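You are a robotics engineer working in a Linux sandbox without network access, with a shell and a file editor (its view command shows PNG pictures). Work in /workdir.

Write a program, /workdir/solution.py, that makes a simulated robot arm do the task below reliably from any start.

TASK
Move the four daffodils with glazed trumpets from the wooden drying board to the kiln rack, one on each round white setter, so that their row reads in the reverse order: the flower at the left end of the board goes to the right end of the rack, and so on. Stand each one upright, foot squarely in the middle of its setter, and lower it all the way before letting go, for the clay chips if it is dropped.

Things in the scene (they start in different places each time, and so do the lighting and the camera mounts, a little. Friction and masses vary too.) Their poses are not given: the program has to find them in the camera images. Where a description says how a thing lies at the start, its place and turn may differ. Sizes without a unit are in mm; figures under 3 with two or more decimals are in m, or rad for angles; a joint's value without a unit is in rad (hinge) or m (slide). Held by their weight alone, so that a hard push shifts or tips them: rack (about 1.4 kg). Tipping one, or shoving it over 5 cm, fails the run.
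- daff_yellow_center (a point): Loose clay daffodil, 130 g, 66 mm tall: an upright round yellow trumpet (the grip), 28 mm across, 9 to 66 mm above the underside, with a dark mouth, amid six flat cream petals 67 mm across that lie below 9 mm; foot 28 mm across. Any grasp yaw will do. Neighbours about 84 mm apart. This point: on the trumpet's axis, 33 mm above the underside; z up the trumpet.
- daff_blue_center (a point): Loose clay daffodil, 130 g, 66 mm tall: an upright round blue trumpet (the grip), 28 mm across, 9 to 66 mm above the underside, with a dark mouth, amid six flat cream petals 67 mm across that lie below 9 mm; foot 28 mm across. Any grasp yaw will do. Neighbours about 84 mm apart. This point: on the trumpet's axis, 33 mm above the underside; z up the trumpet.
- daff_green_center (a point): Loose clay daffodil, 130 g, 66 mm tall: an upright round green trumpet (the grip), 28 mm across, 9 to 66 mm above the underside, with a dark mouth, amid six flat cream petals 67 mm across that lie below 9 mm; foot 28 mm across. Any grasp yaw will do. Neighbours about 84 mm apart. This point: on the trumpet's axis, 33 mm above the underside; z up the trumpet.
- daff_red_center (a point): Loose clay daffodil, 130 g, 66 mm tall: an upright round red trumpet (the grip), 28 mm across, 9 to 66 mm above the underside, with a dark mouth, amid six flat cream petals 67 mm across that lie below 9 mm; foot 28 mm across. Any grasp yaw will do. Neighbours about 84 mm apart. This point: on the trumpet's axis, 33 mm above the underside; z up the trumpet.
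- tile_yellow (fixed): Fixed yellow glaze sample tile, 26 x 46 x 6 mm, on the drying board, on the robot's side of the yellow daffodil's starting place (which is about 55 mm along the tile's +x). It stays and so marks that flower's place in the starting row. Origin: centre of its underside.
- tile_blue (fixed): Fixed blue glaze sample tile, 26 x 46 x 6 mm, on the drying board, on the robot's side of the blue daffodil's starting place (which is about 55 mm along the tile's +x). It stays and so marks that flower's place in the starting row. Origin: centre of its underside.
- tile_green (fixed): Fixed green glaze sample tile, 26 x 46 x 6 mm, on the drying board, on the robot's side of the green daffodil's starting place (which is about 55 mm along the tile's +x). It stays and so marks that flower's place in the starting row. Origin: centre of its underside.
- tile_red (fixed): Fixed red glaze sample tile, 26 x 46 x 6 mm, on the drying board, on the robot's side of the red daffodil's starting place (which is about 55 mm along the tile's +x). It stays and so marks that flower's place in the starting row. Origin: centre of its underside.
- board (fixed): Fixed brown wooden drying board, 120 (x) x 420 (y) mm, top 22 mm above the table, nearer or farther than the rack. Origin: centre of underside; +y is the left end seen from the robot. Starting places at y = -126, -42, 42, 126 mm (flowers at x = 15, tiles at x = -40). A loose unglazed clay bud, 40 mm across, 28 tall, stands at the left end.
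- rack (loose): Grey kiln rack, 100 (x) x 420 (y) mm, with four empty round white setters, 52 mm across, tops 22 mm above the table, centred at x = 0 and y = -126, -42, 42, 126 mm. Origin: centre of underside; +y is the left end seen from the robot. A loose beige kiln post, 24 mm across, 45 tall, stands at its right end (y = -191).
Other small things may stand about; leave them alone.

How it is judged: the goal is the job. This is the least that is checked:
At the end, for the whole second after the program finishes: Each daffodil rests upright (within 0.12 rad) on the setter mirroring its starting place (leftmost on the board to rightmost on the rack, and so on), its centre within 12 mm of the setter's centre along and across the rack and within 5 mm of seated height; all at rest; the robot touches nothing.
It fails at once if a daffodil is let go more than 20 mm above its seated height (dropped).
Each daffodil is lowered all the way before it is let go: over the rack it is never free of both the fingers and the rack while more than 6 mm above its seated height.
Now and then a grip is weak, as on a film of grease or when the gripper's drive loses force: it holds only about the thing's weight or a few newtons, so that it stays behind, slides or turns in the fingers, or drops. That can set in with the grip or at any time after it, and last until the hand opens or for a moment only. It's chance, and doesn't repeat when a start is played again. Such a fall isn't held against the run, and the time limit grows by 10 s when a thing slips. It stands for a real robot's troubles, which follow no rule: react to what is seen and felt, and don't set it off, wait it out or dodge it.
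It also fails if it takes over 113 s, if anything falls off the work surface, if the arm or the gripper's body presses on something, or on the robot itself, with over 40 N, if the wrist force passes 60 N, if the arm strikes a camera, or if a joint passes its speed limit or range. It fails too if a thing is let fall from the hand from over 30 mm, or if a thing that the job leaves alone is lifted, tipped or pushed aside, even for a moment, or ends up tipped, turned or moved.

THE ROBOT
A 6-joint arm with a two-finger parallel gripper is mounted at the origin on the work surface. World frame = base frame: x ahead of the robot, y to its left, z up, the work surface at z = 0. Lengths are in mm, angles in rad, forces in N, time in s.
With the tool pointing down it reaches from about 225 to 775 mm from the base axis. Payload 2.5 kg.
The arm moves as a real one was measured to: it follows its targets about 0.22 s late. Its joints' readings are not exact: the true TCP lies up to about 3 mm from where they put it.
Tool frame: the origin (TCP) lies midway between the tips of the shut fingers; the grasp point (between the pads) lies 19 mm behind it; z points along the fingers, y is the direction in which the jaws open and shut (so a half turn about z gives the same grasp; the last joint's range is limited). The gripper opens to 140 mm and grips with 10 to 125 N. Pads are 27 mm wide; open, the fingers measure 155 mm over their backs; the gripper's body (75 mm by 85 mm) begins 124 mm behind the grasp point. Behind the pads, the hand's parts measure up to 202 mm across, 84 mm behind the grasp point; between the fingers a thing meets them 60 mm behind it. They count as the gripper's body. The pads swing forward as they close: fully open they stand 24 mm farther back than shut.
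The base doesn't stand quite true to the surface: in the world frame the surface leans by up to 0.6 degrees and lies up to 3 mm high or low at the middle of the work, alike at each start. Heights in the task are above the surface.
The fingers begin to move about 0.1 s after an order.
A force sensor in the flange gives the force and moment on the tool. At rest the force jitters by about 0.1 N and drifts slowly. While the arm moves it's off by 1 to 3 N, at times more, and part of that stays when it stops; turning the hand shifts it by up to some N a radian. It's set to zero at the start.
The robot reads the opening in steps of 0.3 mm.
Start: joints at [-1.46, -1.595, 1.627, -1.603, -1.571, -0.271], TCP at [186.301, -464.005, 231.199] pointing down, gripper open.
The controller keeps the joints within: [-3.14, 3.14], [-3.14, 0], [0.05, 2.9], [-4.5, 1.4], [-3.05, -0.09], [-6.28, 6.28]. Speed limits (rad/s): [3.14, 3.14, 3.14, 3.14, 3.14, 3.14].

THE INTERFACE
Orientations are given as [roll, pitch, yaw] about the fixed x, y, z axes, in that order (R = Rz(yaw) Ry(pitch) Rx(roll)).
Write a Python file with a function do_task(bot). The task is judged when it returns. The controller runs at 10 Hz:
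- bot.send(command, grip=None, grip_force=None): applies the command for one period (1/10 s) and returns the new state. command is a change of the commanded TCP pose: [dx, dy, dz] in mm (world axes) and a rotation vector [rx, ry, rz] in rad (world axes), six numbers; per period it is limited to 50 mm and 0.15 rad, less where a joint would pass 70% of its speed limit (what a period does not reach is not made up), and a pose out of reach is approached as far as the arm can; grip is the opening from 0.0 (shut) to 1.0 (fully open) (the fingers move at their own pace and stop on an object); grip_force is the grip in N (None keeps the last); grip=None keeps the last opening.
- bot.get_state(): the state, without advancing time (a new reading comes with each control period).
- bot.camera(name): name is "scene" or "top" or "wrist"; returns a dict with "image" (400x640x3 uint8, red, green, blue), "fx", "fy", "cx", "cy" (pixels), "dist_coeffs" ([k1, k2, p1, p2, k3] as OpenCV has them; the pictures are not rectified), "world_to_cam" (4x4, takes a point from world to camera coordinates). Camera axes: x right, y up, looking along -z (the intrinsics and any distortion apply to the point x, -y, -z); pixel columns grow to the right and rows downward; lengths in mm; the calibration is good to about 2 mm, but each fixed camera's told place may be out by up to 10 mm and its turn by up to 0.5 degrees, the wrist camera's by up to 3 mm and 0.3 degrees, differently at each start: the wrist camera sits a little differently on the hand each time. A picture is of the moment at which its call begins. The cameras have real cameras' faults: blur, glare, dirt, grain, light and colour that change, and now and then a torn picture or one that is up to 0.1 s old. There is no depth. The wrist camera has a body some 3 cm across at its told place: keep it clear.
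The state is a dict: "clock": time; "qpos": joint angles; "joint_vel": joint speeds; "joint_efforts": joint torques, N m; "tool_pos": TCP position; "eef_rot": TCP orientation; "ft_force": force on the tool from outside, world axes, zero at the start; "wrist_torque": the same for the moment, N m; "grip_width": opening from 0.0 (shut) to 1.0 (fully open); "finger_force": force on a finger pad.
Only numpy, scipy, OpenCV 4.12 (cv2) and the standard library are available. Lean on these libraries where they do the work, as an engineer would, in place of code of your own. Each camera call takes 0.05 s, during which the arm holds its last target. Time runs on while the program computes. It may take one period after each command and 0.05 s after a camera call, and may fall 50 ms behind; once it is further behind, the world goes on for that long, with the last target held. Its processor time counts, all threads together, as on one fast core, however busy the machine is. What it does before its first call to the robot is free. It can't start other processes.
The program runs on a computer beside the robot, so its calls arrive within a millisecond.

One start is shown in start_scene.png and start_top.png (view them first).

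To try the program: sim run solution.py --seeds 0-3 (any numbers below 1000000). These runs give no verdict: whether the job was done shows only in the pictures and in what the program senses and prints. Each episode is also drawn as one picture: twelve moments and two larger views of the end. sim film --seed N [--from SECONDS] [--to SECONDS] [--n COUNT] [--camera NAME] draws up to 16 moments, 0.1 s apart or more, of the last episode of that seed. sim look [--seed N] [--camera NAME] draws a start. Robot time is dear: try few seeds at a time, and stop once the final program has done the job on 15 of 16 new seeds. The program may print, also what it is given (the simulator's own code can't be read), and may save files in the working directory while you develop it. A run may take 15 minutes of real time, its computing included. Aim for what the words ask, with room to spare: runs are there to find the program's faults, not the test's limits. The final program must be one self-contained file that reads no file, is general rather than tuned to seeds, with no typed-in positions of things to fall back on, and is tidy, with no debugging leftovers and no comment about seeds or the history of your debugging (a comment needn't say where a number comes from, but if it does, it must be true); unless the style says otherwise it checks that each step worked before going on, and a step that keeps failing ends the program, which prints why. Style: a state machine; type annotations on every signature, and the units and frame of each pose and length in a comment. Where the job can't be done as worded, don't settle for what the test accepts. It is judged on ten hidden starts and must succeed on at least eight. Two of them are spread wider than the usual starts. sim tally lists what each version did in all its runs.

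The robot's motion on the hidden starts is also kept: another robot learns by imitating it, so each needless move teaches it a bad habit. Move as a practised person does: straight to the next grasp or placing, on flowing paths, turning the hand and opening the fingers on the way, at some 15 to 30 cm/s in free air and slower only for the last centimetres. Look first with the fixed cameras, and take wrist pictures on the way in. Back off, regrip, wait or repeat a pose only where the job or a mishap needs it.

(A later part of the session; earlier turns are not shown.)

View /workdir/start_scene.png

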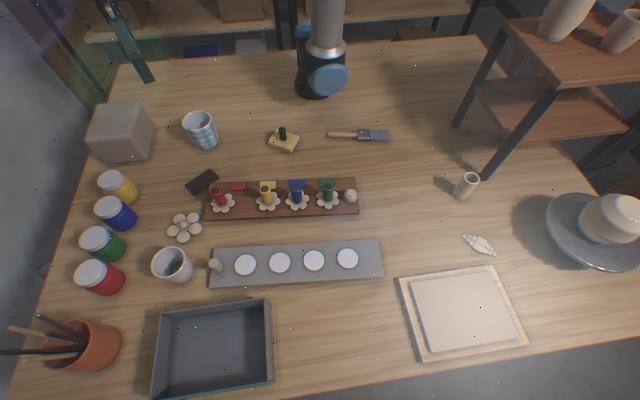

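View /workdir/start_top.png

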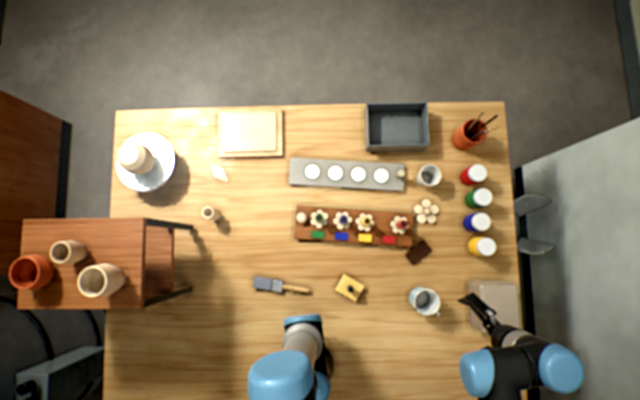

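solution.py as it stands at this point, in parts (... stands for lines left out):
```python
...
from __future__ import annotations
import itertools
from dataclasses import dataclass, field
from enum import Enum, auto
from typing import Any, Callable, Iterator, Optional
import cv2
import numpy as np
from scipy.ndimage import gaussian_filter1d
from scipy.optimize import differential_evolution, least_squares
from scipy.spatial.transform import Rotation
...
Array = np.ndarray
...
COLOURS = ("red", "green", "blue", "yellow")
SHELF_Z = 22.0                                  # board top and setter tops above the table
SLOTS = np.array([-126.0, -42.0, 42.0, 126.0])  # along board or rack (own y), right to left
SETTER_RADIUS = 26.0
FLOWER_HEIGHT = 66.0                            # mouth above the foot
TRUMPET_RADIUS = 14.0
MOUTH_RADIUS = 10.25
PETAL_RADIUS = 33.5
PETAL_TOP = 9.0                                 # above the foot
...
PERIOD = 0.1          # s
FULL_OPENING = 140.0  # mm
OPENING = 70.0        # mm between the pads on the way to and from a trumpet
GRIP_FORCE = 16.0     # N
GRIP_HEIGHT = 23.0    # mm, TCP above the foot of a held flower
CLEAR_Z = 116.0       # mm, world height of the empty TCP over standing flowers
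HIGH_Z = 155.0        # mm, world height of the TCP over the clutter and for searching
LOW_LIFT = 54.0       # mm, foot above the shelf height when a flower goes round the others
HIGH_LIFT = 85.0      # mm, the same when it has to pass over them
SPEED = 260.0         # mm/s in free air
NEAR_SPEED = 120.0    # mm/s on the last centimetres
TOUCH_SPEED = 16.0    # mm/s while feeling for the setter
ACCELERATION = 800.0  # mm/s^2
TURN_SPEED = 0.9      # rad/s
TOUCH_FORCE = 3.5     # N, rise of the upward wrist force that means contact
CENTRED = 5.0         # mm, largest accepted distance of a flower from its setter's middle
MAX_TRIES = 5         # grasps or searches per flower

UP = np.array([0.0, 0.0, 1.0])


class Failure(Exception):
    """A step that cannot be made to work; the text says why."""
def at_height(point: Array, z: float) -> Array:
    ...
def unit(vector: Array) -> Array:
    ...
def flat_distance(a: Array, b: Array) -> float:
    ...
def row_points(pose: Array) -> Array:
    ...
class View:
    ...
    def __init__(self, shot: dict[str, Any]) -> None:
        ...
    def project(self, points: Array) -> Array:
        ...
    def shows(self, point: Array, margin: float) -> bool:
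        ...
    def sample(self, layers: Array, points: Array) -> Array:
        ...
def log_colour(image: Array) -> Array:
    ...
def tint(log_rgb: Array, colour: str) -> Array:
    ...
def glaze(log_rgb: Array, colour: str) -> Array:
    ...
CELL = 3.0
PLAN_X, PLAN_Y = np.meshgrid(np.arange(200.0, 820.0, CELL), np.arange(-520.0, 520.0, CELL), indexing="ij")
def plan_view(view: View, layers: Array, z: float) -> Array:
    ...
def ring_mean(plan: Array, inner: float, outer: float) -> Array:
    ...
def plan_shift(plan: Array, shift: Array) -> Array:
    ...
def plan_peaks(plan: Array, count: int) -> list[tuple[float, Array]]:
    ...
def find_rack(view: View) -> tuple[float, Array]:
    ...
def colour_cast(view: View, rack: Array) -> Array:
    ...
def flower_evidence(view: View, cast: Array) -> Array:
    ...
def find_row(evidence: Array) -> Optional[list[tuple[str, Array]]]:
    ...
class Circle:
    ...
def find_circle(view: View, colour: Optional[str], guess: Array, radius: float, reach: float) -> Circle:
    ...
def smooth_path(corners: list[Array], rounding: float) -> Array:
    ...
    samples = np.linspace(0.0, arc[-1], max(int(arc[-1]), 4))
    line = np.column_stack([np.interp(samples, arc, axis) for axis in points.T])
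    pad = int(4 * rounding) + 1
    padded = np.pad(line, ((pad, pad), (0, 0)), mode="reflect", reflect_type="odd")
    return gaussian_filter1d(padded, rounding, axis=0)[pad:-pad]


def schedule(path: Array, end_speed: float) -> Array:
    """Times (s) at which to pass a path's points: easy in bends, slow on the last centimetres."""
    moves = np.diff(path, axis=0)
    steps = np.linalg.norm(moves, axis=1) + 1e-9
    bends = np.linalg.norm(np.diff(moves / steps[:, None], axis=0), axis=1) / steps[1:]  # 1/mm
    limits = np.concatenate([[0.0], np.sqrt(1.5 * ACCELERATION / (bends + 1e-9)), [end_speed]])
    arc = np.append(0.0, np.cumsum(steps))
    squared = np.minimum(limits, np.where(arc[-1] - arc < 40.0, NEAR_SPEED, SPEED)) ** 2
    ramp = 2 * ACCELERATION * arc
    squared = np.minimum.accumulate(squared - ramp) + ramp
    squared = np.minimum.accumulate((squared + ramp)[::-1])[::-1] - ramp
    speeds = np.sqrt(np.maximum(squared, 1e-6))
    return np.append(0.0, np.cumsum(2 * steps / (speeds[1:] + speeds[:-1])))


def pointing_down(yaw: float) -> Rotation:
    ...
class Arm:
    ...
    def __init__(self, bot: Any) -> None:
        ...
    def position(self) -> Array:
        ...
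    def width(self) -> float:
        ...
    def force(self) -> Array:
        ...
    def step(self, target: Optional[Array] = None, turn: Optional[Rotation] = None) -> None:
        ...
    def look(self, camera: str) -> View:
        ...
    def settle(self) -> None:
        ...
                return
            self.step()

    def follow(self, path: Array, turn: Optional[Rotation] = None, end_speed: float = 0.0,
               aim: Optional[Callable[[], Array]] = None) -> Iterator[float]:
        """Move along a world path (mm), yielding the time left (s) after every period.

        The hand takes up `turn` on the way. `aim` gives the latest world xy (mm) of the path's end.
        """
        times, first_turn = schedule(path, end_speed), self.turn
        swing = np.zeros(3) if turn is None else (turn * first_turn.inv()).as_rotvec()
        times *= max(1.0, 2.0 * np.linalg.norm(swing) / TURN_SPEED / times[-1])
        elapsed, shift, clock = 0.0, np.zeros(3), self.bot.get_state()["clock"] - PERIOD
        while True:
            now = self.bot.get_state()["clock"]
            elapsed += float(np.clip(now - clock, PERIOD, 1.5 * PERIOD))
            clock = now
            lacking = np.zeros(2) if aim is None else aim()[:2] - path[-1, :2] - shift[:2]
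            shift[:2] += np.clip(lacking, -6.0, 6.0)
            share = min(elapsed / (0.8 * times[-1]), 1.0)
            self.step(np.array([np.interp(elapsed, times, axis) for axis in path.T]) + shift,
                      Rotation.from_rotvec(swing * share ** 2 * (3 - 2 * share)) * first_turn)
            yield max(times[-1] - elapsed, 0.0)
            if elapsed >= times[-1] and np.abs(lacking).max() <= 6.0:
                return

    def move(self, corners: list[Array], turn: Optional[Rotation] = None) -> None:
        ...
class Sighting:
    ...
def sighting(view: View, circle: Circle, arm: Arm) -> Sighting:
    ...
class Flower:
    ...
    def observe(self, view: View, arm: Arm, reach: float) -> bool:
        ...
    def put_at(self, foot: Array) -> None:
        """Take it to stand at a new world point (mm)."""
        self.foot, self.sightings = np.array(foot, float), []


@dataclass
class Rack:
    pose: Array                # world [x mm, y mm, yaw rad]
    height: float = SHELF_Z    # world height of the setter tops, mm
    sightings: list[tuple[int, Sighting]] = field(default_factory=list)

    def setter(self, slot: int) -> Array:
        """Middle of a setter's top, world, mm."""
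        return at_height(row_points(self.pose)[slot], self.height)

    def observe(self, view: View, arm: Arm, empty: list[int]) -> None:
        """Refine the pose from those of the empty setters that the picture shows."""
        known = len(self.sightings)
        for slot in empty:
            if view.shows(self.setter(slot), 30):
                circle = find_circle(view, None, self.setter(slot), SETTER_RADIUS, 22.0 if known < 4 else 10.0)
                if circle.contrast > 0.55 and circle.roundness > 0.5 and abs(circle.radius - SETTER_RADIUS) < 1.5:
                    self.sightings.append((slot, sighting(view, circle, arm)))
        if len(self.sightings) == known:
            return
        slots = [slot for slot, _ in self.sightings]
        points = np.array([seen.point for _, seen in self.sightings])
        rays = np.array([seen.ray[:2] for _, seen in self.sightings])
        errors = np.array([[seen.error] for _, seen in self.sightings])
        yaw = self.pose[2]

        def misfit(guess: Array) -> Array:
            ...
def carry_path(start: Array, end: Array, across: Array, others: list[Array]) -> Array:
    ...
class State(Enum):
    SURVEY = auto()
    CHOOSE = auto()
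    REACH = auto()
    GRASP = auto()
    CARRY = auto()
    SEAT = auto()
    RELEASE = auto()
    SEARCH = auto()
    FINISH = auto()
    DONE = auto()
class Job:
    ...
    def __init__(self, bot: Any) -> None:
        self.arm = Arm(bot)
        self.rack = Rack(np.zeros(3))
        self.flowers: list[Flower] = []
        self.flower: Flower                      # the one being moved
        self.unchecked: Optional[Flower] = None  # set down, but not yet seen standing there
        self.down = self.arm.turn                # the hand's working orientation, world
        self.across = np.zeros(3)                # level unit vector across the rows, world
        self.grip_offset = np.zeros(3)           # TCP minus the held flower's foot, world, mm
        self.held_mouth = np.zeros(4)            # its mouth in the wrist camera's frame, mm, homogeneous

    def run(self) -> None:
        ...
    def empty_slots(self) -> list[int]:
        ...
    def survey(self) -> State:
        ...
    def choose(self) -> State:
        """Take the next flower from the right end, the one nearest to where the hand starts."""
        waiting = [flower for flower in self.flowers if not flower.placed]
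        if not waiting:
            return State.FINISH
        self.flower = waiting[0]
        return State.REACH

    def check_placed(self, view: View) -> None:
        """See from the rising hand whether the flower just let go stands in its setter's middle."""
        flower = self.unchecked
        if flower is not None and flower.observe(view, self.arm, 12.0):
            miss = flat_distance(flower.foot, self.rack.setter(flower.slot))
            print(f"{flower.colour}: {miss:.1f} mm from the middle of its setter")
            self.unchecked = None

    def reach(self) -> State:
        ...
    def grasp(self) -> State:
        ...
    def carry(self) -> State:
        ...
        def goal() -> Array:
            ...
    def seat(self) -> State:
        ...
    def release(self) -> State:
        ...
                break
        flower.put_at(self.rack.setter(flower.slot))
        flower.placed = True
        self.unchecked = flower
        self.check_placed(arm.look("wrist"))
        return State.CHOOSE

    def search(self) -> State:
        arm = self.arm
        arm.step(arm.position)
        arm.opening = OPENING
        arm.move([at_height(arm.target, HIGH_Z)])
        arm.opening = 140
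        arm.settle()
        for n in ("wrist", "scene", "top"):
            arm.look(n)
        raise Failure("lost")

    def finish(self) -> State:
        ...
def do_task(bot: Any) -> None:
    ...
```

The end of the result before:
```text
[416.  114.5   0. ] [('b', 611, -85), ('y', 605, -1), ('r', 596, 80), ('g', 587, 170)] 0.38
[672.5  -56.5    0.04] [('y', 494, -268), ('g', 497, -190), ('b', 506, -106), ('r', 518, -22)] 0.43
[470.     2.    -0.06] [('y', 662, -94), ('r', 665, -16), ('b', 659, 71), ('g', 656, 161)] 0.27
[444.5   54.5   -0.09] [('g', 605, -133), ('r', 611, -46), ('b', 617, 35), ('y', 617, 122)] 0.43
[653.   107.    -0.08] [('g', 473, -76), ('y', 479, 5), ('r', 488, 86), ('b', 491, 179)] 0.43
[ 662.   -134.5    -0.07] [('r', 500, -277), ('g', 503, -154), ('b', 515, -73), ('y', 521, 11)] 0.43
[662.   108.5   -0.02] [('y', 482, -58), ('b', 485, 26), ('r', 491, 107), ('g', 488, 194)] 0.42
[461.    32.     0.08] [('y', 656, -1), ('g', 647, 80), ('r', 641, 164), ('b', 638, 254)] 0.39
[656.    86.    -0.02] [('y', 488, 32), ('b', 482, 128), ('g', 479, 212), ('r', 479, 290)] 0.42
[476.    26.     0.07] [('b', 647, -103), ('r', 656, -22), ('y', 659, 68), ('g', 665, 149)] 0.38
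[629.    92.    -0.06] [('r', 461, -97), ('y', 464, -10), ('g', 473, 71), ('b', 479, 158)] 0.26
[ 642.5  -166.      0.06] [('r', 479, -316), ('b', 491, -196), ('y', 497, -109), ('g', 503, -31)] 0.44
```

```bash
cd /workdir; cat > show.py <<'E'
import pickle,sys,glob,numpy as np,cv2
np.set_printoptions(precision=1,suppress=True,linewidth=200)
f=sys.argv[1] if sys.argv[1]!='-' else sorted(glob.glob('d/run*'))[-1]
a,b=map(float,sys.argv[2:4]);L=pickle.load(open(f,'rb'));cur=L[0][1]['tool_pos'].copy();I=[]
for n,s,c in L:
    if n=='cmd':cur=cur+c[0][:3]
    if a<=s['clock']<=b:
        if n=='cmd':print(f"{s['clock']:.2f}",cur,s['tool_pos'],s['ft_force'],round(s['grip_width']*140,1),round(s['finger_force'],1))
        else:
            im=c['image'][...,::-1].copy();cv2.putText(im,f"{s['clock']:.2f}",(5,25),0,.8,(255,0,0),2);I.append(im)
if I:
    if len(I)>12:I=[I[int(k)] for k in np.linspace(0,len(I)-1,12)]
    I+=[I[0]*0]*(-len(I)%3)
    cv2.imwrite('m.png',np.vstack([np.hstack(I[i:i+3]) for i in range(0,len(I),3)]))
E
sim run dev.py --seeds 0; python3 show.py - 0 11
```

View /workdir/m.png

```text
seed 0: ran (6.5 s, 0.15 s of it while the program computed)
  peaks (forces smoothed over 0.04 s; joint_speed as a share of its limit): {'wrist_N': 7.58, 'joint_speed': 0.27}
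  printed:
    grip yellow [ 2.  -0.1 23.6] 27.215999999999998 [ 6.71240846e+02 -5.34385380e+01  4.45378247e-02] 21.990605953332423
      held 3.3 [-0.   0.1  0. ] 10.45 0.87 1.0
      held 3.55 [ 0.8 -4.   0. ] 9.6 0.81 1.0
      held 3.8 [-13.5   1.5   0. ] 10.12 0.27 0.31
    Stopped: lost
    d/run1799225421010072863.pkl
seed 0 drawn, picture: /workdir/pics/film_14_0.png
1 run
0.35 [ 189.6 -461.9  230.4] [ 186.4 -463.9  231.2] [-0.2  0.2  0.3] 140.0 0.0
0.45 [ 199.5 -455.6  227.9] [ 187.9 -463.   230.8] [-0.8 -0.8 -0.2] 117.6 0.0
0.55 [ 216.  -445.1  223.8] [ 193.1 -459.8  229.5] [-1.4 -0.5 -1. ] 92.7 0.0
0.65 [ 237.3 -431.5  218.6] [ 203.5 -453.4  226.9] [-1.4  0.5  0.6] 70.6 0.0
0.75 [ 258.7 -417.9  213.3] [ 219.1 -443.8  223.1] [-1.8 -0.7  0.8] 70.0 0.0
0.85 [ 280.2 -404.2  207.9] [ 238.  -432.1  218.5] [ 0.4 -1.2  0.2] 70.0 0.0
0.95 [ 301.7 -390.5  202.6] [ 258.4 -419.3  213.5] [-0.7 -1.1 -0.6] 70.0 0.0
1.05 [ 323.1 -376.8  197.3] [ 279.4 -406.   208.3] [ 0.4 -0.3 -0.5] 70.0 0.0
1.15 [ 344.6 -363.2  192. ] [ 300.7 -392.5  203. ] [ 1.1 -0.5 -0.3] 70.0 0.0
1.25 [ 366.1 -349.5  186.7] [ 322.1 -378.9  197.7] [ 0.4 -0.8  0.2] 70.0 0.0
1.35 [ 387.5 -335.8  181.4] [ 343.5 -365.3  192.5] [ 0.6 -0.2 -1.5] 70.0 0.0
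1.50 [ 419.7 -315.3  173.4] [ 372.9 -346.3  185.2] [ 0.6  0.6 -0.2] 70.0 0.0
1.60 [ 441.2 -301.6  168.1] [ 394.1 -333.1  180. ] [ 1.6  0.5 -0.7] 70.0 0.0
1.75 [ 472.9 -281.4  159.5] [ 425.5 -312.9  172.2] [ 1.1 -0.1 -1.1] 70.0 0.0
1.85 [ 487.3 -272.3  150.3] [ 446.9 -299.6  166.6] [ 3.6 -1.  -0.4] 70.0 0.0
2.00 [ 493.8 -268.1  121.5] [ 473.7 -282.1  155.6] [ 2.6 -0.6  0.9] 70.0 0.0
2.10 [ 494.  -268.    98.3] [ 484.3 -275.5  141.3] [ 2.8 -0.9  1.1] 70.0 0.0
2.25 [ 495. -266.   77.] [ 491.5 -270.3  113.5] [ 2.8 -1.   0.7] 70.0 0.0
2.35 [ 495. -266.   65.] [ 493.7 -268.5   96.6] [ 3.2 -1.7 -0.8] 70.0 0.0
2.50 [ 495.  -266.    48.4] [ 494.7 -266.8   75.3] [ 2.7 -1.1 -0.3] 70.0 0.0
2.60 [ 495. -266.   45.] [ 495.1 -266.5   63.2] [ 2.6 -1.6 -0.9] 70.0 0.0
2.75 [ 495. -266.   45.] [ 494.9 -266.1   50.7] [ 2.6 -1.  -0.7] 70.0 0.0
2.85 [ 495. -266.   45.] [ 494.9 -266.    47.4] [ 2.6 -1.9 -0.2] 70.0 0.0
2.95 [ 495. -266.   45.] [ 495. -266.   46.] [ 3.4 -0.8  0.2] 47.6 0.0
3.05 [ 495. -266.   45.] [ 495.1 -266.2   45.6] [ 4.7 -1.5  3.5] 27.2 15.8
3.15 [ 495. -266.   45.] [ 495.1 -266.2   45.6] [2.4 0.3 6.3] 27.2 16.2
3.30 [ 495. -266.   49.] [ 495.1 -266.1   45.4] [ 3.8 -1.  -1. ] 27.2 15.9
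3.45 [ 495. -266.   70.] [ 494.8 -265.9   47.9] [ 2.3 -0.9 -2.1] 27.2 15.6
3.55 [ 496.  -265.4   88.2] [ 494.8 -265.9   56.6] [ 2.7 -1.5 -3.3] 27.2 15.6
3.70 [ 508.3 -257.3   98.6] [ 496.3 -265.6   76.4] [ 2.1 -1.8 -1.5] 26.6 15.6
3.80 [ 525.6 -245.1   99. ] [ 501.4 -262.3   86.9] [ 1.8 -2.4 -0.7] 25.9 15.6
3.95 [ 555.5 -220.2   99. ] [ 517.1 -251.5   95.5] [ 1.3 -2.1 -0.3] 0.0 0.0
4.05 [ 517.1 -251.5   95.5] [ 531.6 -240.6   97.6] [ 5.8  1.4 -0.2] 0.0 0.0
4.15 [ 517.1 -251.5   99.5] [ 530.5 -241.1   97.2] [ 3.1 -0.  -0.6] 0.0 0.0
4.25 [ 517.1 -251.5  111.4] [ 523.8 -246.3   98.2] [ 3.4 -1.7 -0.5] 22.4 0.0
4.35 [ 517.1 -251.5  123.7] [ 520.  -249.3  103.6] [ 2.5 -2.3 -2.1] 47.3 0.0
4.45 [ 517.1 -251.5  135.7] [ 518.4 -250.7  112.7] [ 3.2 -1.1 -1.4] 69.3 0.0
4.55 [ 517.1 -251.5  147.6] [ 517.8 -251.3  123.5] [ 3.3 -0.3 -1.2] 70.0 0.0
4.65 [ 517.1 -251.5  154.3] [ 517.6 -251.6  134.8] [ 3.3 -1.2 -0.8] 70.0 0.0
4.75 [ 517.1 -251.5  155. ] [ 517.5 -251.7  144.4] [ 2.8 -2.2  0.1] 70.0 0.0
4.85 [ 517.1 -251.5  155. ] [ 517.4 -251.7  150.3] [ 3.  -1.9 -0.6] 70.0 0.0
4.95 [ 517.1 -251.5  155. ] [ 517.3 -251.6  153. ] [ 2.9 -0.6 -0.9] 92.3 0.0
5.05 [ 517.1 -251.5  155. ] [ 517.2 -251.6  154.2] [ 2.5 -1.2 -0.1] 117.3 0.0
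```

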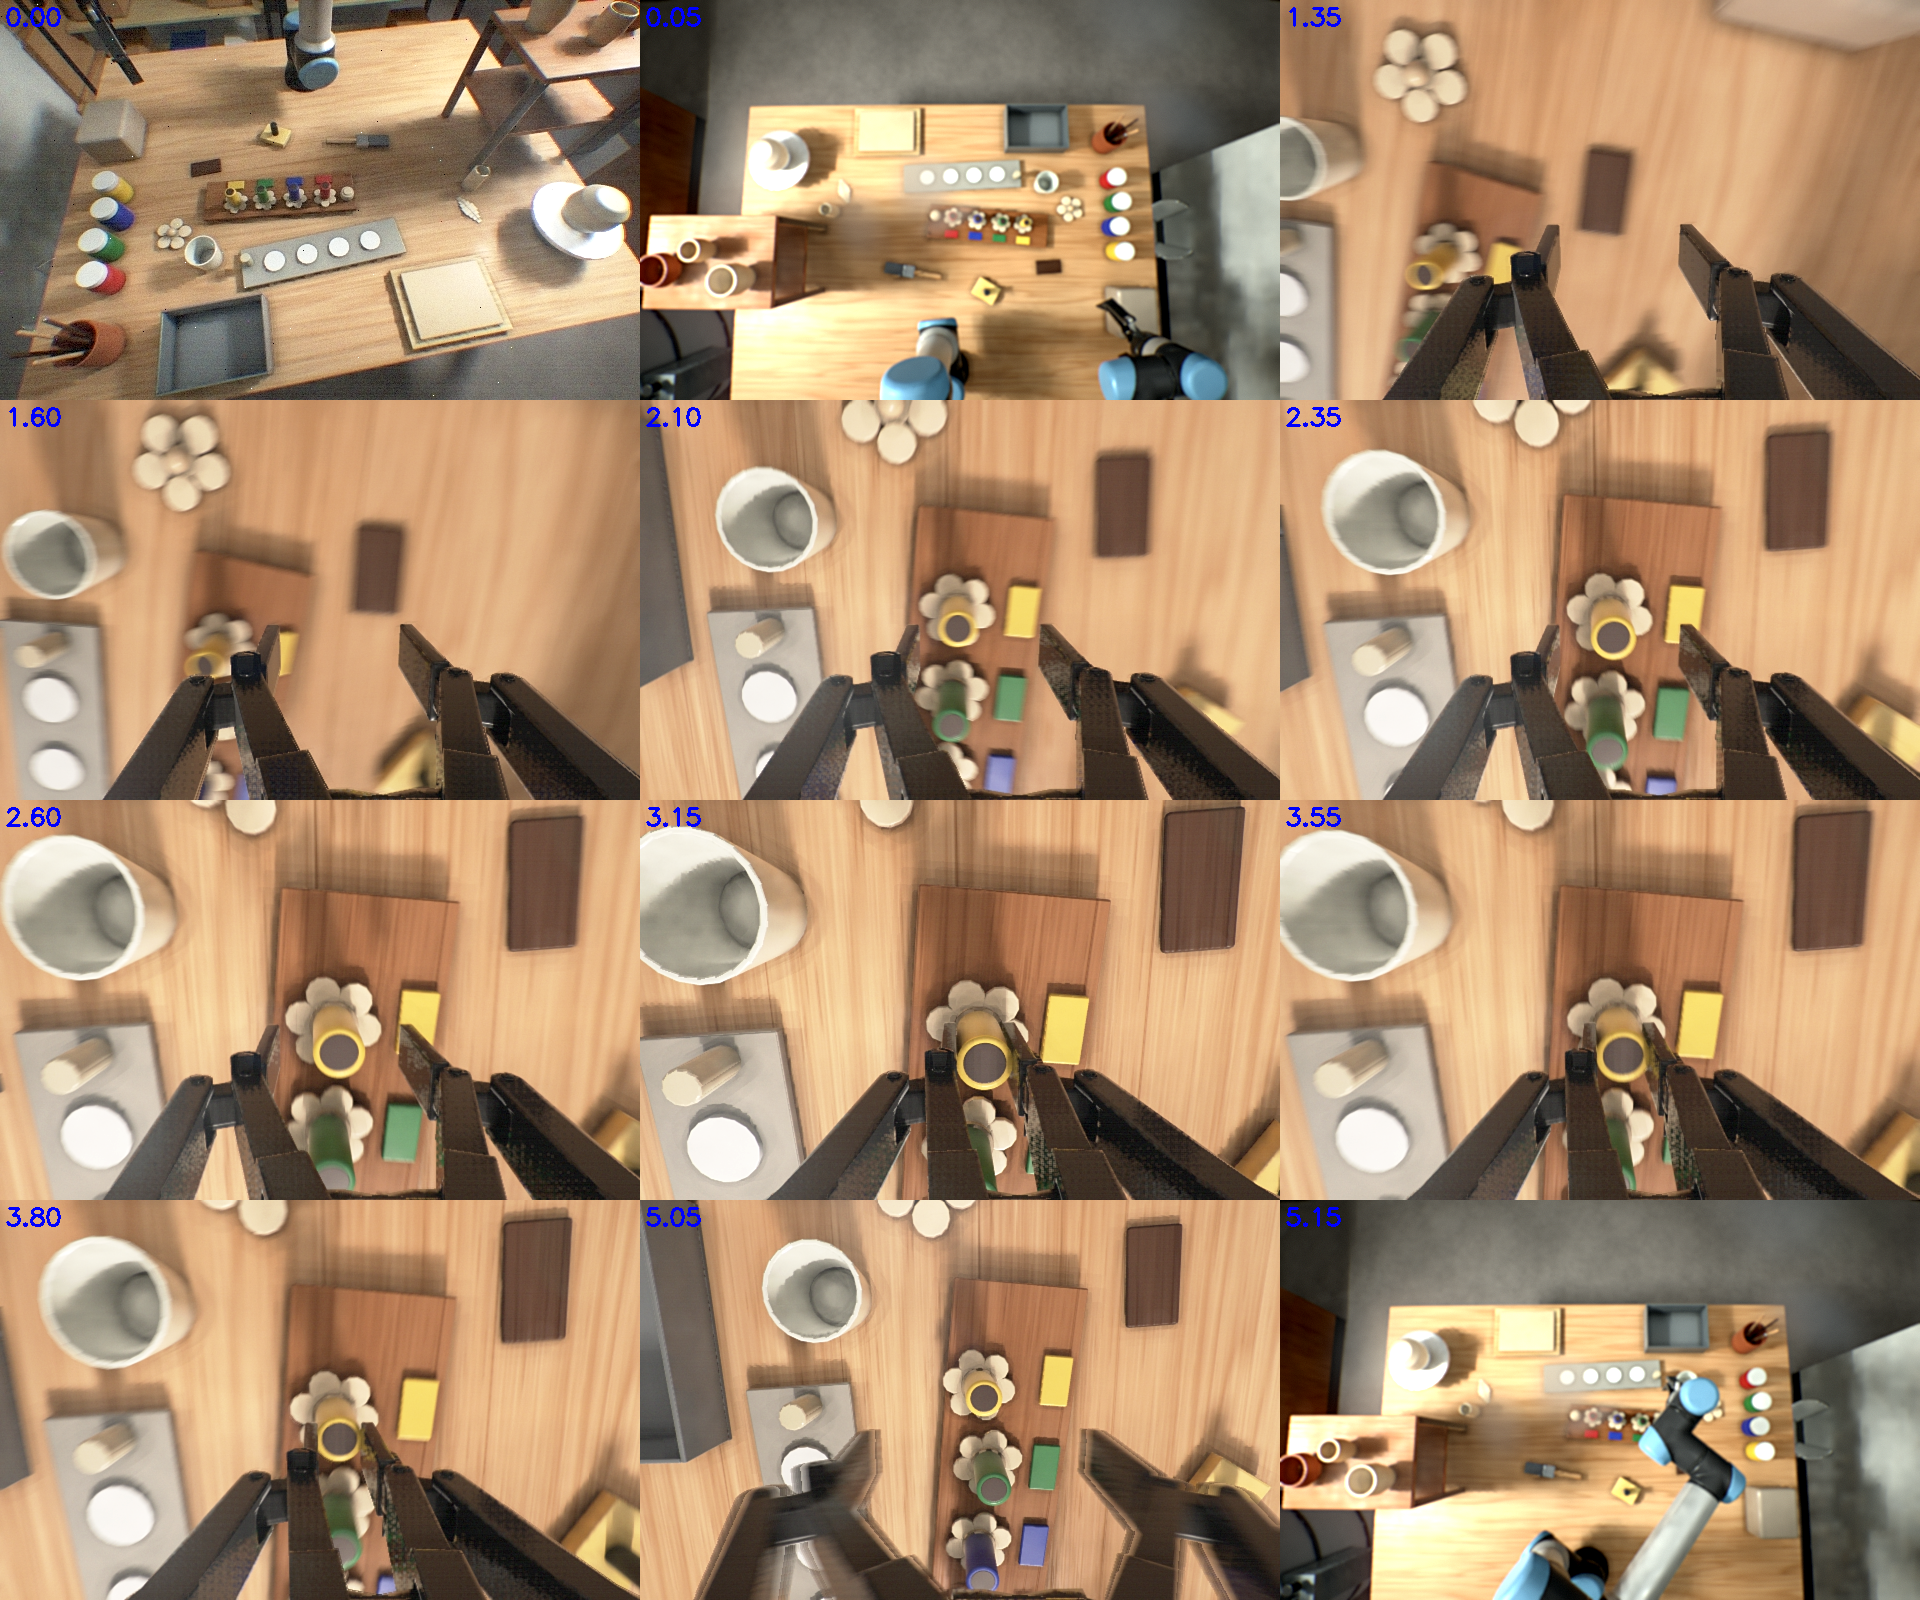

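```bash
cd /workdir; python3 - <<'E'
s=open('p1.py').read()
s=s.replace('''def schedule(path: Array, end_speed: float) -> Array:
    """Times (s) at which to pass a path's points: easy in bends, slow on the last centimetres."""''','''def schedule(path: Array, end_speed: float, slow_length: float) -> Array:
    """Times (s) at which to pass a path's points: easy in bends, slow on the last `slow_length` mm."""''').replace("arc[-1] - arc < 40.0","arc[-1] - arc < slow_length")
s=s.replace('''               aim: Optional[Callable[[], Array]] = None) -> Iterator[float]:''','''               slow_length: float = 40.0, aim: Optional[Callable[[], Array]] = None) -> Iterator[float]:''').replace("schedule(path, end_speed), self","schedule(path, end_speed, slow_length), self")
s=s.replace("latest world xy (mm) of the path's end","latest world place (mm) of its end")
s=s.replace('''np.zeros(2) if aim is None else aim()[:2] - path[-1, :2] - shift[:2]
            shift[:2] +=''','''np.zeros(3) if aim is None else aim() - path[-1] - shift
            shift +=''').replace("TOUCH_SPEED = 16.0","TOUCH_SPEED = 14.0")
open('p1.py','w').write(s)
s=open('p2.py').read()
a=s.index("    def check_placed");b=s.index("    def search")
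s=s[:a]+'''    def watch(self, view: View) -> None:
        """Refine the rack and the waiting flowers from a wrist picture."""
        self.rack.observe(view, self.arm, self.empty_slots())
        for flower in self.flowers:
            if not flower.placed:
                flower.observe(view, self.arm, 10.0 if flower.sightings else 22.0)

    def reach(self) -> State:
        """Bring the open fingers round the trumpet, steering by wrist pictures on the way in."""
        arm, flower = self.arm, self.flower

        def goal() -> Array:
            return flower.foot + GRIP_HEIGHT * UP

        arm.opening = OPENING
        over_z = HIGH_Z if arm.target[2] > CLEAR_Z + 1.0 else CLEAR_Z
        path = smooth_path([arm.target, at_height(arm.target, max(arm.target[2], CLEAR_Z)),
                            at_height(flower.foot, over_z), goal()], 18.0)
        slow_length = 40.0 if flower.sightings else over_z - goal()[2]
        for tick, left in enumerate(arm.follow(path, self.down, slow_length=slow_length, aim=goal)):
            if left < 1.3 and tick % 2 == 0:
                self.watch(arm.look("wrist"))
            if not flower.sightings and left < 1.0 and arm.target[2] < flower.foot[2] + FLOWER_HEIGHT + 20.0:
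                arm.settle()
                for _ in range(3):
                    self.watch(arm.look("wrist"))
                if not flower.sightings:
                    return State.SEARCH
        return State.GRASP

    def grasp(self) -> State:
        """Close on the trumpet and note just how the flower sits in the hand."""
        arm, flower = self.arm, self.flower
        flower.count_try()
        arm.step()
        arm.opening = 0.0
        for _ in range(12):
            width = arm.width
            arm.step()
            if arm.width < OPENING - 10.0 and abs(arm.width - width) < 1.0:
                break
        if abs(arm.width - 2 * TRUMPET_RADIUS) > 5.0:
            print(f"The fingers closed to {arm.width:.0f} mm, not on the {flower.colour} trumpet.")
            return State.SEARCH
        flower.put_at(at_height(arm.position, flower.foot[2]))
        for _ in range(3):
            view = arm.look("wrist")
            if flower.observe(view, arm, 12.0):
                self.rack.observe(view, arm, self.empty_slots())
                self.grip = Grip(arm.position - flower.foot,
                                 view.to_camera @ np.append(flower.foot + FLOWER_HEIGHT * UP, 1.0))
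                print("grip", flower.colour, self.grip.offset.round(1), arm.width, self.rack.pose.round(2), self.rack.height) #D
                return State.CARRY
        return State.SEARCH

    def carry(self) -> State:
        """Lift the flower and take it to just above its setter, watching it in the hand."""
        arm, flower, grip = self.arm, self.flower, self.grip

        def goal() -> Array:
            return self.rack.setter(flower.slot) + grip.offset + (TOUCH_GAP + grip.slide) * UP

        path = carry_path(arm.target, goal(), self.across,
                          [other.foot for other in self.flowers if other is not flower])
        for tick, left in enumerate(arm.follow(path, end_speed=TOUCH_SPEED, slow_length=25.0, aim=goal)):
            if arm.width < 2 * TRUMPET_RADIUS - 8.0:
                print(f"The {flower.colour} daffodil has left the fingers.")
                flower.put_at(at_height(arm.position, SHELF_Z))
                return State.SEARCH
            lifting = flat_distance(arm.position - grip.offset, flower.foot) < 10.0 and left > 0.5
            if tick > 0 and (lifting or tick % 2 == 0):
                view = arm.look("wrist")
                grip.observe(view, flower.colour)
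                if lifting and grip.slide > 0.0:
                    print(f"The {flower.colour} daffodil slips; putting it back to grip it anew.")
                    self.landing = flower.foot.copy()
                    arm.step(at_height(self.landing + grip.offset, arm.position[2]))
                    return State.SEAT
                if left < 0.8:
                    self.rack.observe(view, arm, [slot for slot in self.empty_slots() if slot != flower.slot])
        self.landing = self.rack.setter(flower.slot)
        return State.SEAT

    def seat(self) -> State:
        """Lower until the wrist feels the flower stand.

        In a weak grip it slides up the fingers unfelt, so the hand also stops well past the
        height at which it must be down, with the fingertips still clear of the petals.
        """
        arm = self.arm
        seated = self.landing + self.grip.offset  # TCP, world, mm
        forces = [arm.force[2]]
        while arm.target[2] > seated[2] - OVERTRAVEL:
            arm.step(at_height(seated, arm.target[2] - TOUCH_SPEED * PERIOD))
            if arm.force[2] - np.median(forces) > TOUCH_FORCE:
                print("touch", (arm.position - seated).round(1), arm.force[2] - np.median(forces)) #D
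                arm.step(at_height(seated, arm.position[2] + 0.5))
                return State.RELEASE
            forces.append(arm.force[2])
        print("no touch") #D
        return State.RELEASE

    def release(self) -> State:
        """Let go, and see whether the flower stands in the middle of its setter."""
        arm, flower = self.arm, self.flower
        arm.opening = OPENING
        for _ in range(15):
            arm.step()
            if arm.width > 2 * TRUMPET_RADIUS + 12.0:
                break
        else:
            raise Failure("the fingers do not open")
        flower.put_at(self.landing)
        if not any(flower.observe(arm.look("wrist"), arm, 16.0) for _ in range(3)):
            return State.SEARCH
        miss = flat_distance(flower.foot, self.rack.setter(flower.slot))
        if miss > CENTRED:
            arm.move([flower.foot + GRIP_HEIGHT * UP])
            return State.GRASP
        print(f"The {flower.colour} daffodil stands {miss:.1f} mm from the middle of its setter.")
        flower.placed = True
        return State.CHOOSE

'''+s[b:]
s=s.replace('''        self.unchecked: Optional[Flower] = None  # set down, but not yet seen standing there
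''','''        self.grip: Grip                          # how it sits in the hand
        self.landing = np.zeros(3)               # where its foot is to be set down, world, mm
''')
a=s.index("        self.grip_offset = np.zeros");b=s.index("\n    def run")
s=s[:a]+s[b:]
s=s.replace('''np.array(foot, float), []
''','''np.array(foot, float), []

    def count_try(self) -> None:
        self.tries += 1
        if self.tries > MAX_TRIES:
            raise Failure(f"the {self.colour} daffodil is not in place after {MAX_TRIES} grasps and searches")


@dataclass
class Grip:
    """How a flower sits in the hand."""
    offset: Array       # TCP minus its foot when gripped, world, mm
    mouth: Array        # its mouth when gripped, wrist camera frame, mm, homogeneous
    slide: float = 0.0  # how much lower it may hang by now, mm

    def observe(self, view: View, colour: str) -> None:
        """The camera looks at the mouth aslant, so a slide or a turn shifts it in the picture."""
        mouth = (view.to_world @ self.mouth)[:3]
        sight = view.eye - mouth
        for slide in (self.slide, self.slide + 15.0):
            circle = find_circle(view, colour, mouth - slide * UP, MOUTH_RADIUS, 9.0)
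            if circle.contrast > 0.45 and circle.roundness > 0.6:
                apparent = circle.centre + (view.eye - circle.centre) * slide / (sight[2] + slide)
                shift = flat_distance(apparent, mouth)
                if shift > 1.2:
                    print("   shift", (apparent - mouth).round(1), circle.radius) #D
                    self.slide = min(shift * sight[2] / (np.hypot(*sight[:2]) - shift), FLOWER_HEIGHT - GRIP_HEIGHT)
                return
        print("   unseen", circle) #D
''')
open('p2.py','w').write(s)
s=open('p1.py').read()
s=s.replace("TOUCH_FORCE = 3.5 ","TOUCH_GAP = 5.0       # mm above the expected seat at which feeling for it begins\nOVERTRAVEL = 9.0      # mm below the expected seat at which it ends\nTOUCH_FORCE = 3.5 ").replace("MAX_TRIES = 5 ","MAX_TRIES = 8 ")
open('p1.py','w').write(s)
E
cat > mk.sh <<'E'
cat p1.py p2.py wrap.py > dev.py; cat p1.py p2.py | grep -v '#D$' > solution.py
E
sh mk.sh; sim run dev.py --seeds 0;python3 show.py - 2 11
```

View /workdir/m.png

```text
seed 0: ran (25.38 s, 0.28 s of it while the program computed)
  peaks (forces smoothed over 0.04 s; joint_speed as a share of its limit): {'wrist_N': 18.86, 'joint_speed': 0.26}
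  printed:
    grip yellow [ 2.  -0.2 23.6] 27.215999999999998 [ 6.7173e+02 -5.3420e+01  4.0000e-02] 22.00640678155922
    touch [-0.1  0.  -0.6] 10.08987147058155
    The yellow daffodil stands 0.5 mm from the middle of its setter.
    grip green [ 2.   0.5 23.9] 27.215999999999998 [ 6.7029e+02 -5.3820e+01  5.0000e-02] 22.147907216410157
    touch [ 0.2 -0.  -0.3] 12.490357896385134
    The green daffodil stands 0.7 mm from the middle of its setter.
    grip blue [ 1.9  0.  23.4] 27.215999999999998 [ 6.6982e+02 -5.4070e+01  5.0000e-02] 22.3434817794941
    touch [ 0.1 -0.  -0.1] 10.885959945530002
    The blue daffodil stands 0.6 mm from the middle of its setter.
    grip red [ 1.9 -0.3 23.5] 27.215999999999998 [ 6.6982e+02 -5.4040e+01  5.0000e-02] 22.46026542898696
    touch [ 0.2 -0.1  0.1] 14.40358750440632
    The red daffodil stands 0.6 mm from the middle of its setter.
    d/run1799225542833894061.pkl
seed 0 drawn, picture: /workdir/pics/film_15_0.png
1 run
2.08 [ 492.4 -269.   137.9] [ 471.9 -283.   157.2] [ 2.6 -0.7  0.2] 70.0 0.0
2.23 [ 493.8 -268.1  120. ] [ 485.9 -273.6  144.5] [ 2.2 -0.   0.5] 70.0 0.0
2.33 [ 494. -268.  108.] [ 490.4 -270.8  133.8] [ 3.4  0.2 -0.3] 70.0 0.0
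2.48 [ 495.  -266.2   90. ] [ 493.1 -268.8  116.7] [ 2.6 -1.7 -0.4] 70.0 0.0
2.58 [ 495.  -266.2   78. ] [ 494.2 -267.9  104.7] [ 3.4 -0.6  0.1] 70.0 0.0
2.73 [ 495.  -266.1   60. ] [ 494.9 -266.8   86.9] [ 3.2 -1.  -0.6] 70.0 0.0
2.83 [ 495.  -266.1   49. ] [ 495.2 -266.6   74.8] [ 3.3 -0.6 -0.1] 70.0 0.0
2.98 [ 494.9 -266.1   45. ] [ 495.  -266.2   58. ] [ 2.6 -1.2 -0.4] 70.0 0.0
3.08 [ 494.9 -266.1   45. ] [ 495.  -266.1   51.4] [ 3.4 -0.8 -0.5] 70.0 0.0
3.18 [ 494.9 -266.1   45. ] [ 494.9 -266.1   47.7] [ 2.8 -1.6 -0.5] 70.0 0.0
3.28 [ 494.9 -266.1   45. ] [ 494.9 -266.1   46.1] [ 2.6 -1.   0.4] 47.6 0.0
3.38 [ 494.9 -266.1   45. ] [ 495.1 -266.2   45.7] [ 3.2 -1.8  4.1] 27.2 15.8
3.48 [ 494.9 -266.1   45. ] [ 495.1 -266.3   45.6] [0.3 0.3 8.5] 27.2 16.2
3.63 [ 494.9 -266.1   49. ] [ 495.1 -266.2   45.7] [ 1.3 -0.8  3. ] 27.2 15.9
3.73 [ 494.9 -266.1   61. ] [ 494.8 -265.9   46.9] [ 2.9 -0.7 -3.1] 27.2 15.6
3.88 [ 495.9 -265.4   88.2] [ 494.8 -265.9   55.9] [ 3.6 -1.5 -3.4] 27.2 15.6
4.03 [ 508.2 -257.4   98.6] [ 496.2 -265.6   75. ] [ 1.3 -1.4 -1.2] 27.2 15.6
4.18 [ 535.6 -237.1   99. ] [ 504.1 -260.5   90.3] [ 1.1 -3.1 -1.6] 27.2 15.7
4.33 [ 564.1 -210.5   99. ] [ 523.6 -246.5   96.6] [ 1.1 -2.4 -1.6] 27.2 15.7
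4.43 [ 580.5 -190.4   99. ] [ 541.6 -231.4   98.1] [ 2.1 -1.3 -1.4] 27.2 15.7
4.58 [ 600.3 -156.8   99. ] [ 567.6 -204.8   98.7] [ 2.8 -2.5 -1.5] 27.2 15.7
4.68 [ 610.  -132.7   99. ] [ 583.  -184.    98.8] [ 2.4 -3.9 -0.9] 27.2 15.7
4.83 [619.7 -95.   99. ] [ 601.4 -150.3   98.9] [ 2.9 -2.4 -1.9] 27.2 15.7
4.93 [624.2 -69.3  99. ] [ 610.6 -125.8   98.8] [ 3.6 -0.7 -1.5] 27.2 15.7
5.08 [630.3 -30.8  99. ] [620.3 -88.5  98.8] [ 2.7 -1.7 -2.6] 27.2 15.7
5.18 [635.5  -5.4  99. ] [625.5 -62.7  98.8] [ 2.3 -3.3 -2.4] 27.2 15.7
5.33 [647.2  31.8  99. ] [632.8 -24.8  98.9] [ 1.9 -2.  -1.8] 27.2 15.7
5.43 [657.3  53.2  98.9] [639.6   0.3  98.9] [ 2.6 -1.8 -2.1] 27.2 15.7
5.58 [667.2  70.   92.5] [651.4  34.8  98.7] [ 1.7 -1.1 -0.9] 27.2 15.7
5.68 [668.6  72.2  78.1] [658.7  51.4  96.1] [ 3.2 -0.6 -0.2] 27.2 15.7
5.83 [666.5  72.3  59.9] [665.5  65.9  84.8] [ 3.7 -0.7 -1.2] 27.2 15.7
5.93 [666.5  72.3  51.6] [666.7  69.6  74. ] [ 3.8 -0.2 -1.1] 27.2 15.7
6.08 [665.6  72.2  50.7] [666.4  71.6  59.1] [ 2.8 -0.  -3. ] 27.2 15.7
6.18 [665.6  72.2  49.3] [666.1  72.   54.3] [ 3.  -1.2 -1.3] 27.2 15.7
6.28 [665.6  72.2  47.9] [665.8  72.1  51.5] [ 2.3 -0.9 -2. ] 27.2 15.7
6.38 [665.6  72.2  46.5] [665.6  72.2  49.6] [ 3.2 -1.1 -1.1] 27.2 15.7
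6.48 [665.6  72.2  45.1] [665.6  72.2  48. ] [ 2.6 -1.  -0.9] 27.2 15.7
6.58 [665.6  72.2  43.7] [665.6  72.2  46.5] [ 2.8 -0.8 -1.1] 27.2 15.7
6.68 [665.6  72.2  42.3] [665.6  72.2  45.1] [1.1 0.2 8.9] 27.2 16.5
6.78 [665.6  72.2  45.6] [666.1  72.2  44.9] [-1.4 -0.2 13.5] 27.2 16.8
6.88 [665.6  72.2  45.6] [666.   72.2  45. ] [ 2.1 -0.3  3.5] 27.2 16.0
6.98 [665.6  72.2  45.6] [665.7  72.2  45. ] [ 2.1 -0.7  0.2] 49.6 0.0
7.13 [665.6  72.2  49.6] [665.6  72.2  45.5] [ 2.1 -0.7 -0.2] 70.0 0.0
7.23 [665.6  72.2  61.6] [665.5  72.2  47.4] [ 3.4 -0.2 -1.5] 70.0 0.0
7.33 [665.5  72.   81.6] [665.5  72.2  53.5] [ 2.6 -1.3 -1.9] 70.0 0.0
7.43 [664.   69.6 102. ] [665.5  72.   65.7] [ 3.3 -1.2 -1.2] 70.0 0.0
7.53 [658.7  61.3 112.5] [665.1  70.8  82.2] [ 3.6  0.1 -0.5] 70.0 0.0
7.63 [648.   44.5 115.7] [662.5  66.5  97.2] [2.9 0.2 0.1] 70.0 0.0
7.73 [634.1  22.7 116. ] [656.3  56.6 107.1] [3.3 1.2 0.5] 70.0 0.0
7.83 [620.1   0.8 116. ] [646.5  41.  112.3] [3.6 0.6 0.7] 70.0 0.0
7.93 [606.1 -21.1 116. ] [634.5  21.7 114.7] [3.3 1.3 0.5] 70.0 0.0
8.03 [592.1 -43.  116. ] [621.3   0.9 115.7] [ 3.3 -1.3 -0.6] 70.0 0.0
8.13 [578.1 -64.9 116. ] [607.7 -20.6 116.1] [ 2.8 -1.4 -0.7] 70.0 0.0
8.28 [557.1 -97.8 116. ] [588.5 -50.6 116.2] [ 3.8  0.3 -0.6] 70.0 0.0
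8.38 [ 543.2 -119.7  116. ] [574.8 -72.2 116.2] [ 2.3 -0.4  0.7] 70.0 0.0
8.53 [ 522.2 -152.6  115.9] [ 554.3 -104.3  116.2] [ 3.8  1.6 -0.9] 70.0 0.0
8.63 [ 510.  -171.6  114.2] [ 540.3 -126.5  116.1] [ 3.2 -2.1 -1.1] 70.0 0.0
8.78 [ 501.4 -185.2   98.9] [ 521.  -156.5  114.6] [ 4.  -1.2  1. ] 70.0 0.0
8.88 [ 500.4 -186.6   83.7] [ 511.9 -170.5  108.3] [ 2.3 -1.5 -0.1] 70.0 0.0
9.03 [ 500.3 -186.9   65.7] [ 504.1 -181.9   92.5] [ 2.9 -2.4  1.6] 70.0 0.0
9.13 [ 500.3 -186.9   53.7] [ 502.2 -184.9   80.5] [ 2.8 -1.2  0.5] 70.0 0.0
9.28 [ 500.2 -187.1   45. ] [ 500.8 -186.4   62.9] [ 3.3 -1.5  0.1] 70.0 0.0
9.38 [ 500.2 -187.1   45. ] [ 500.5 -186.8   54.5] [ 2.9 -1.  -1. ] 70.0 0.0
9.48 [ 500.2 -187.1   45. ] [ 500.2 -186.9   49.2] [ 3.7 -1.4 -0.6] 70.0 0.0
9.58 [ 500.2 -187.1   45. ] [ 500.2 -187.    46.7] [ 2.4 -1.2  0.1] 47.6 0.0
9.68 [ 500.2 -187.1   45. ] [ 500.3 -187.2   45.9] [ 3.1 -1.8  7. ] 27.2 15.7
9.78 [ 500.2 -187.1   45. ] [ 500.4 -187.3   45.9] [-1.1  0.2 12.4] 27.2 16.2
9.93 [ 500.2 -187.1   49. ] [ 500.4 -187.3   45.9] [ 0.7 -0.6  7.5] 27.2 15.8
10.03 [ 500.2 -187.1   61. ] [ 500. -187.   47.] [ 2.4 -0.3 -3.3] 27.2 15.6
10.18 [ 501.2 -186.5   88.2] [ 500.1 -187.    55.9] [ 2.6 -0.8 -3.6] 27.2 15.6
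10.33 [ 513.6 -178.6   98.6] [ 501.5 -186.6   75. ] [ 2.5 -1.6 -2.3] 27.2 15.7
10.48 [ 541.3 -158.8   99. ] [ 509.5 -181.7   90.3] [ 1.3 -2.  -0.9] 27.2 15.7
10.63 [ 570.5 -132.9   99. ] [ 529.2 -168.    96.6] [ 2.7 -3.8 -1.6] 27.2 15.7
10.73 [ 588.2 -113.9   99. ] [ 547.6 -153.5   98.2] [ 2.6 -2.5 -2.2] 27.2 15.7
10.88 [612.6 -83.4  99. ] [ 574.7 -128.    98.9] [ 2.6 -2.2 -0.8] 27.2 15.7
10.98 [628.1 -62.6  99. ] [ 592.3 -108.8   99.1] [ 3.1 -2.2 -2. ] 27.2 15.7
```

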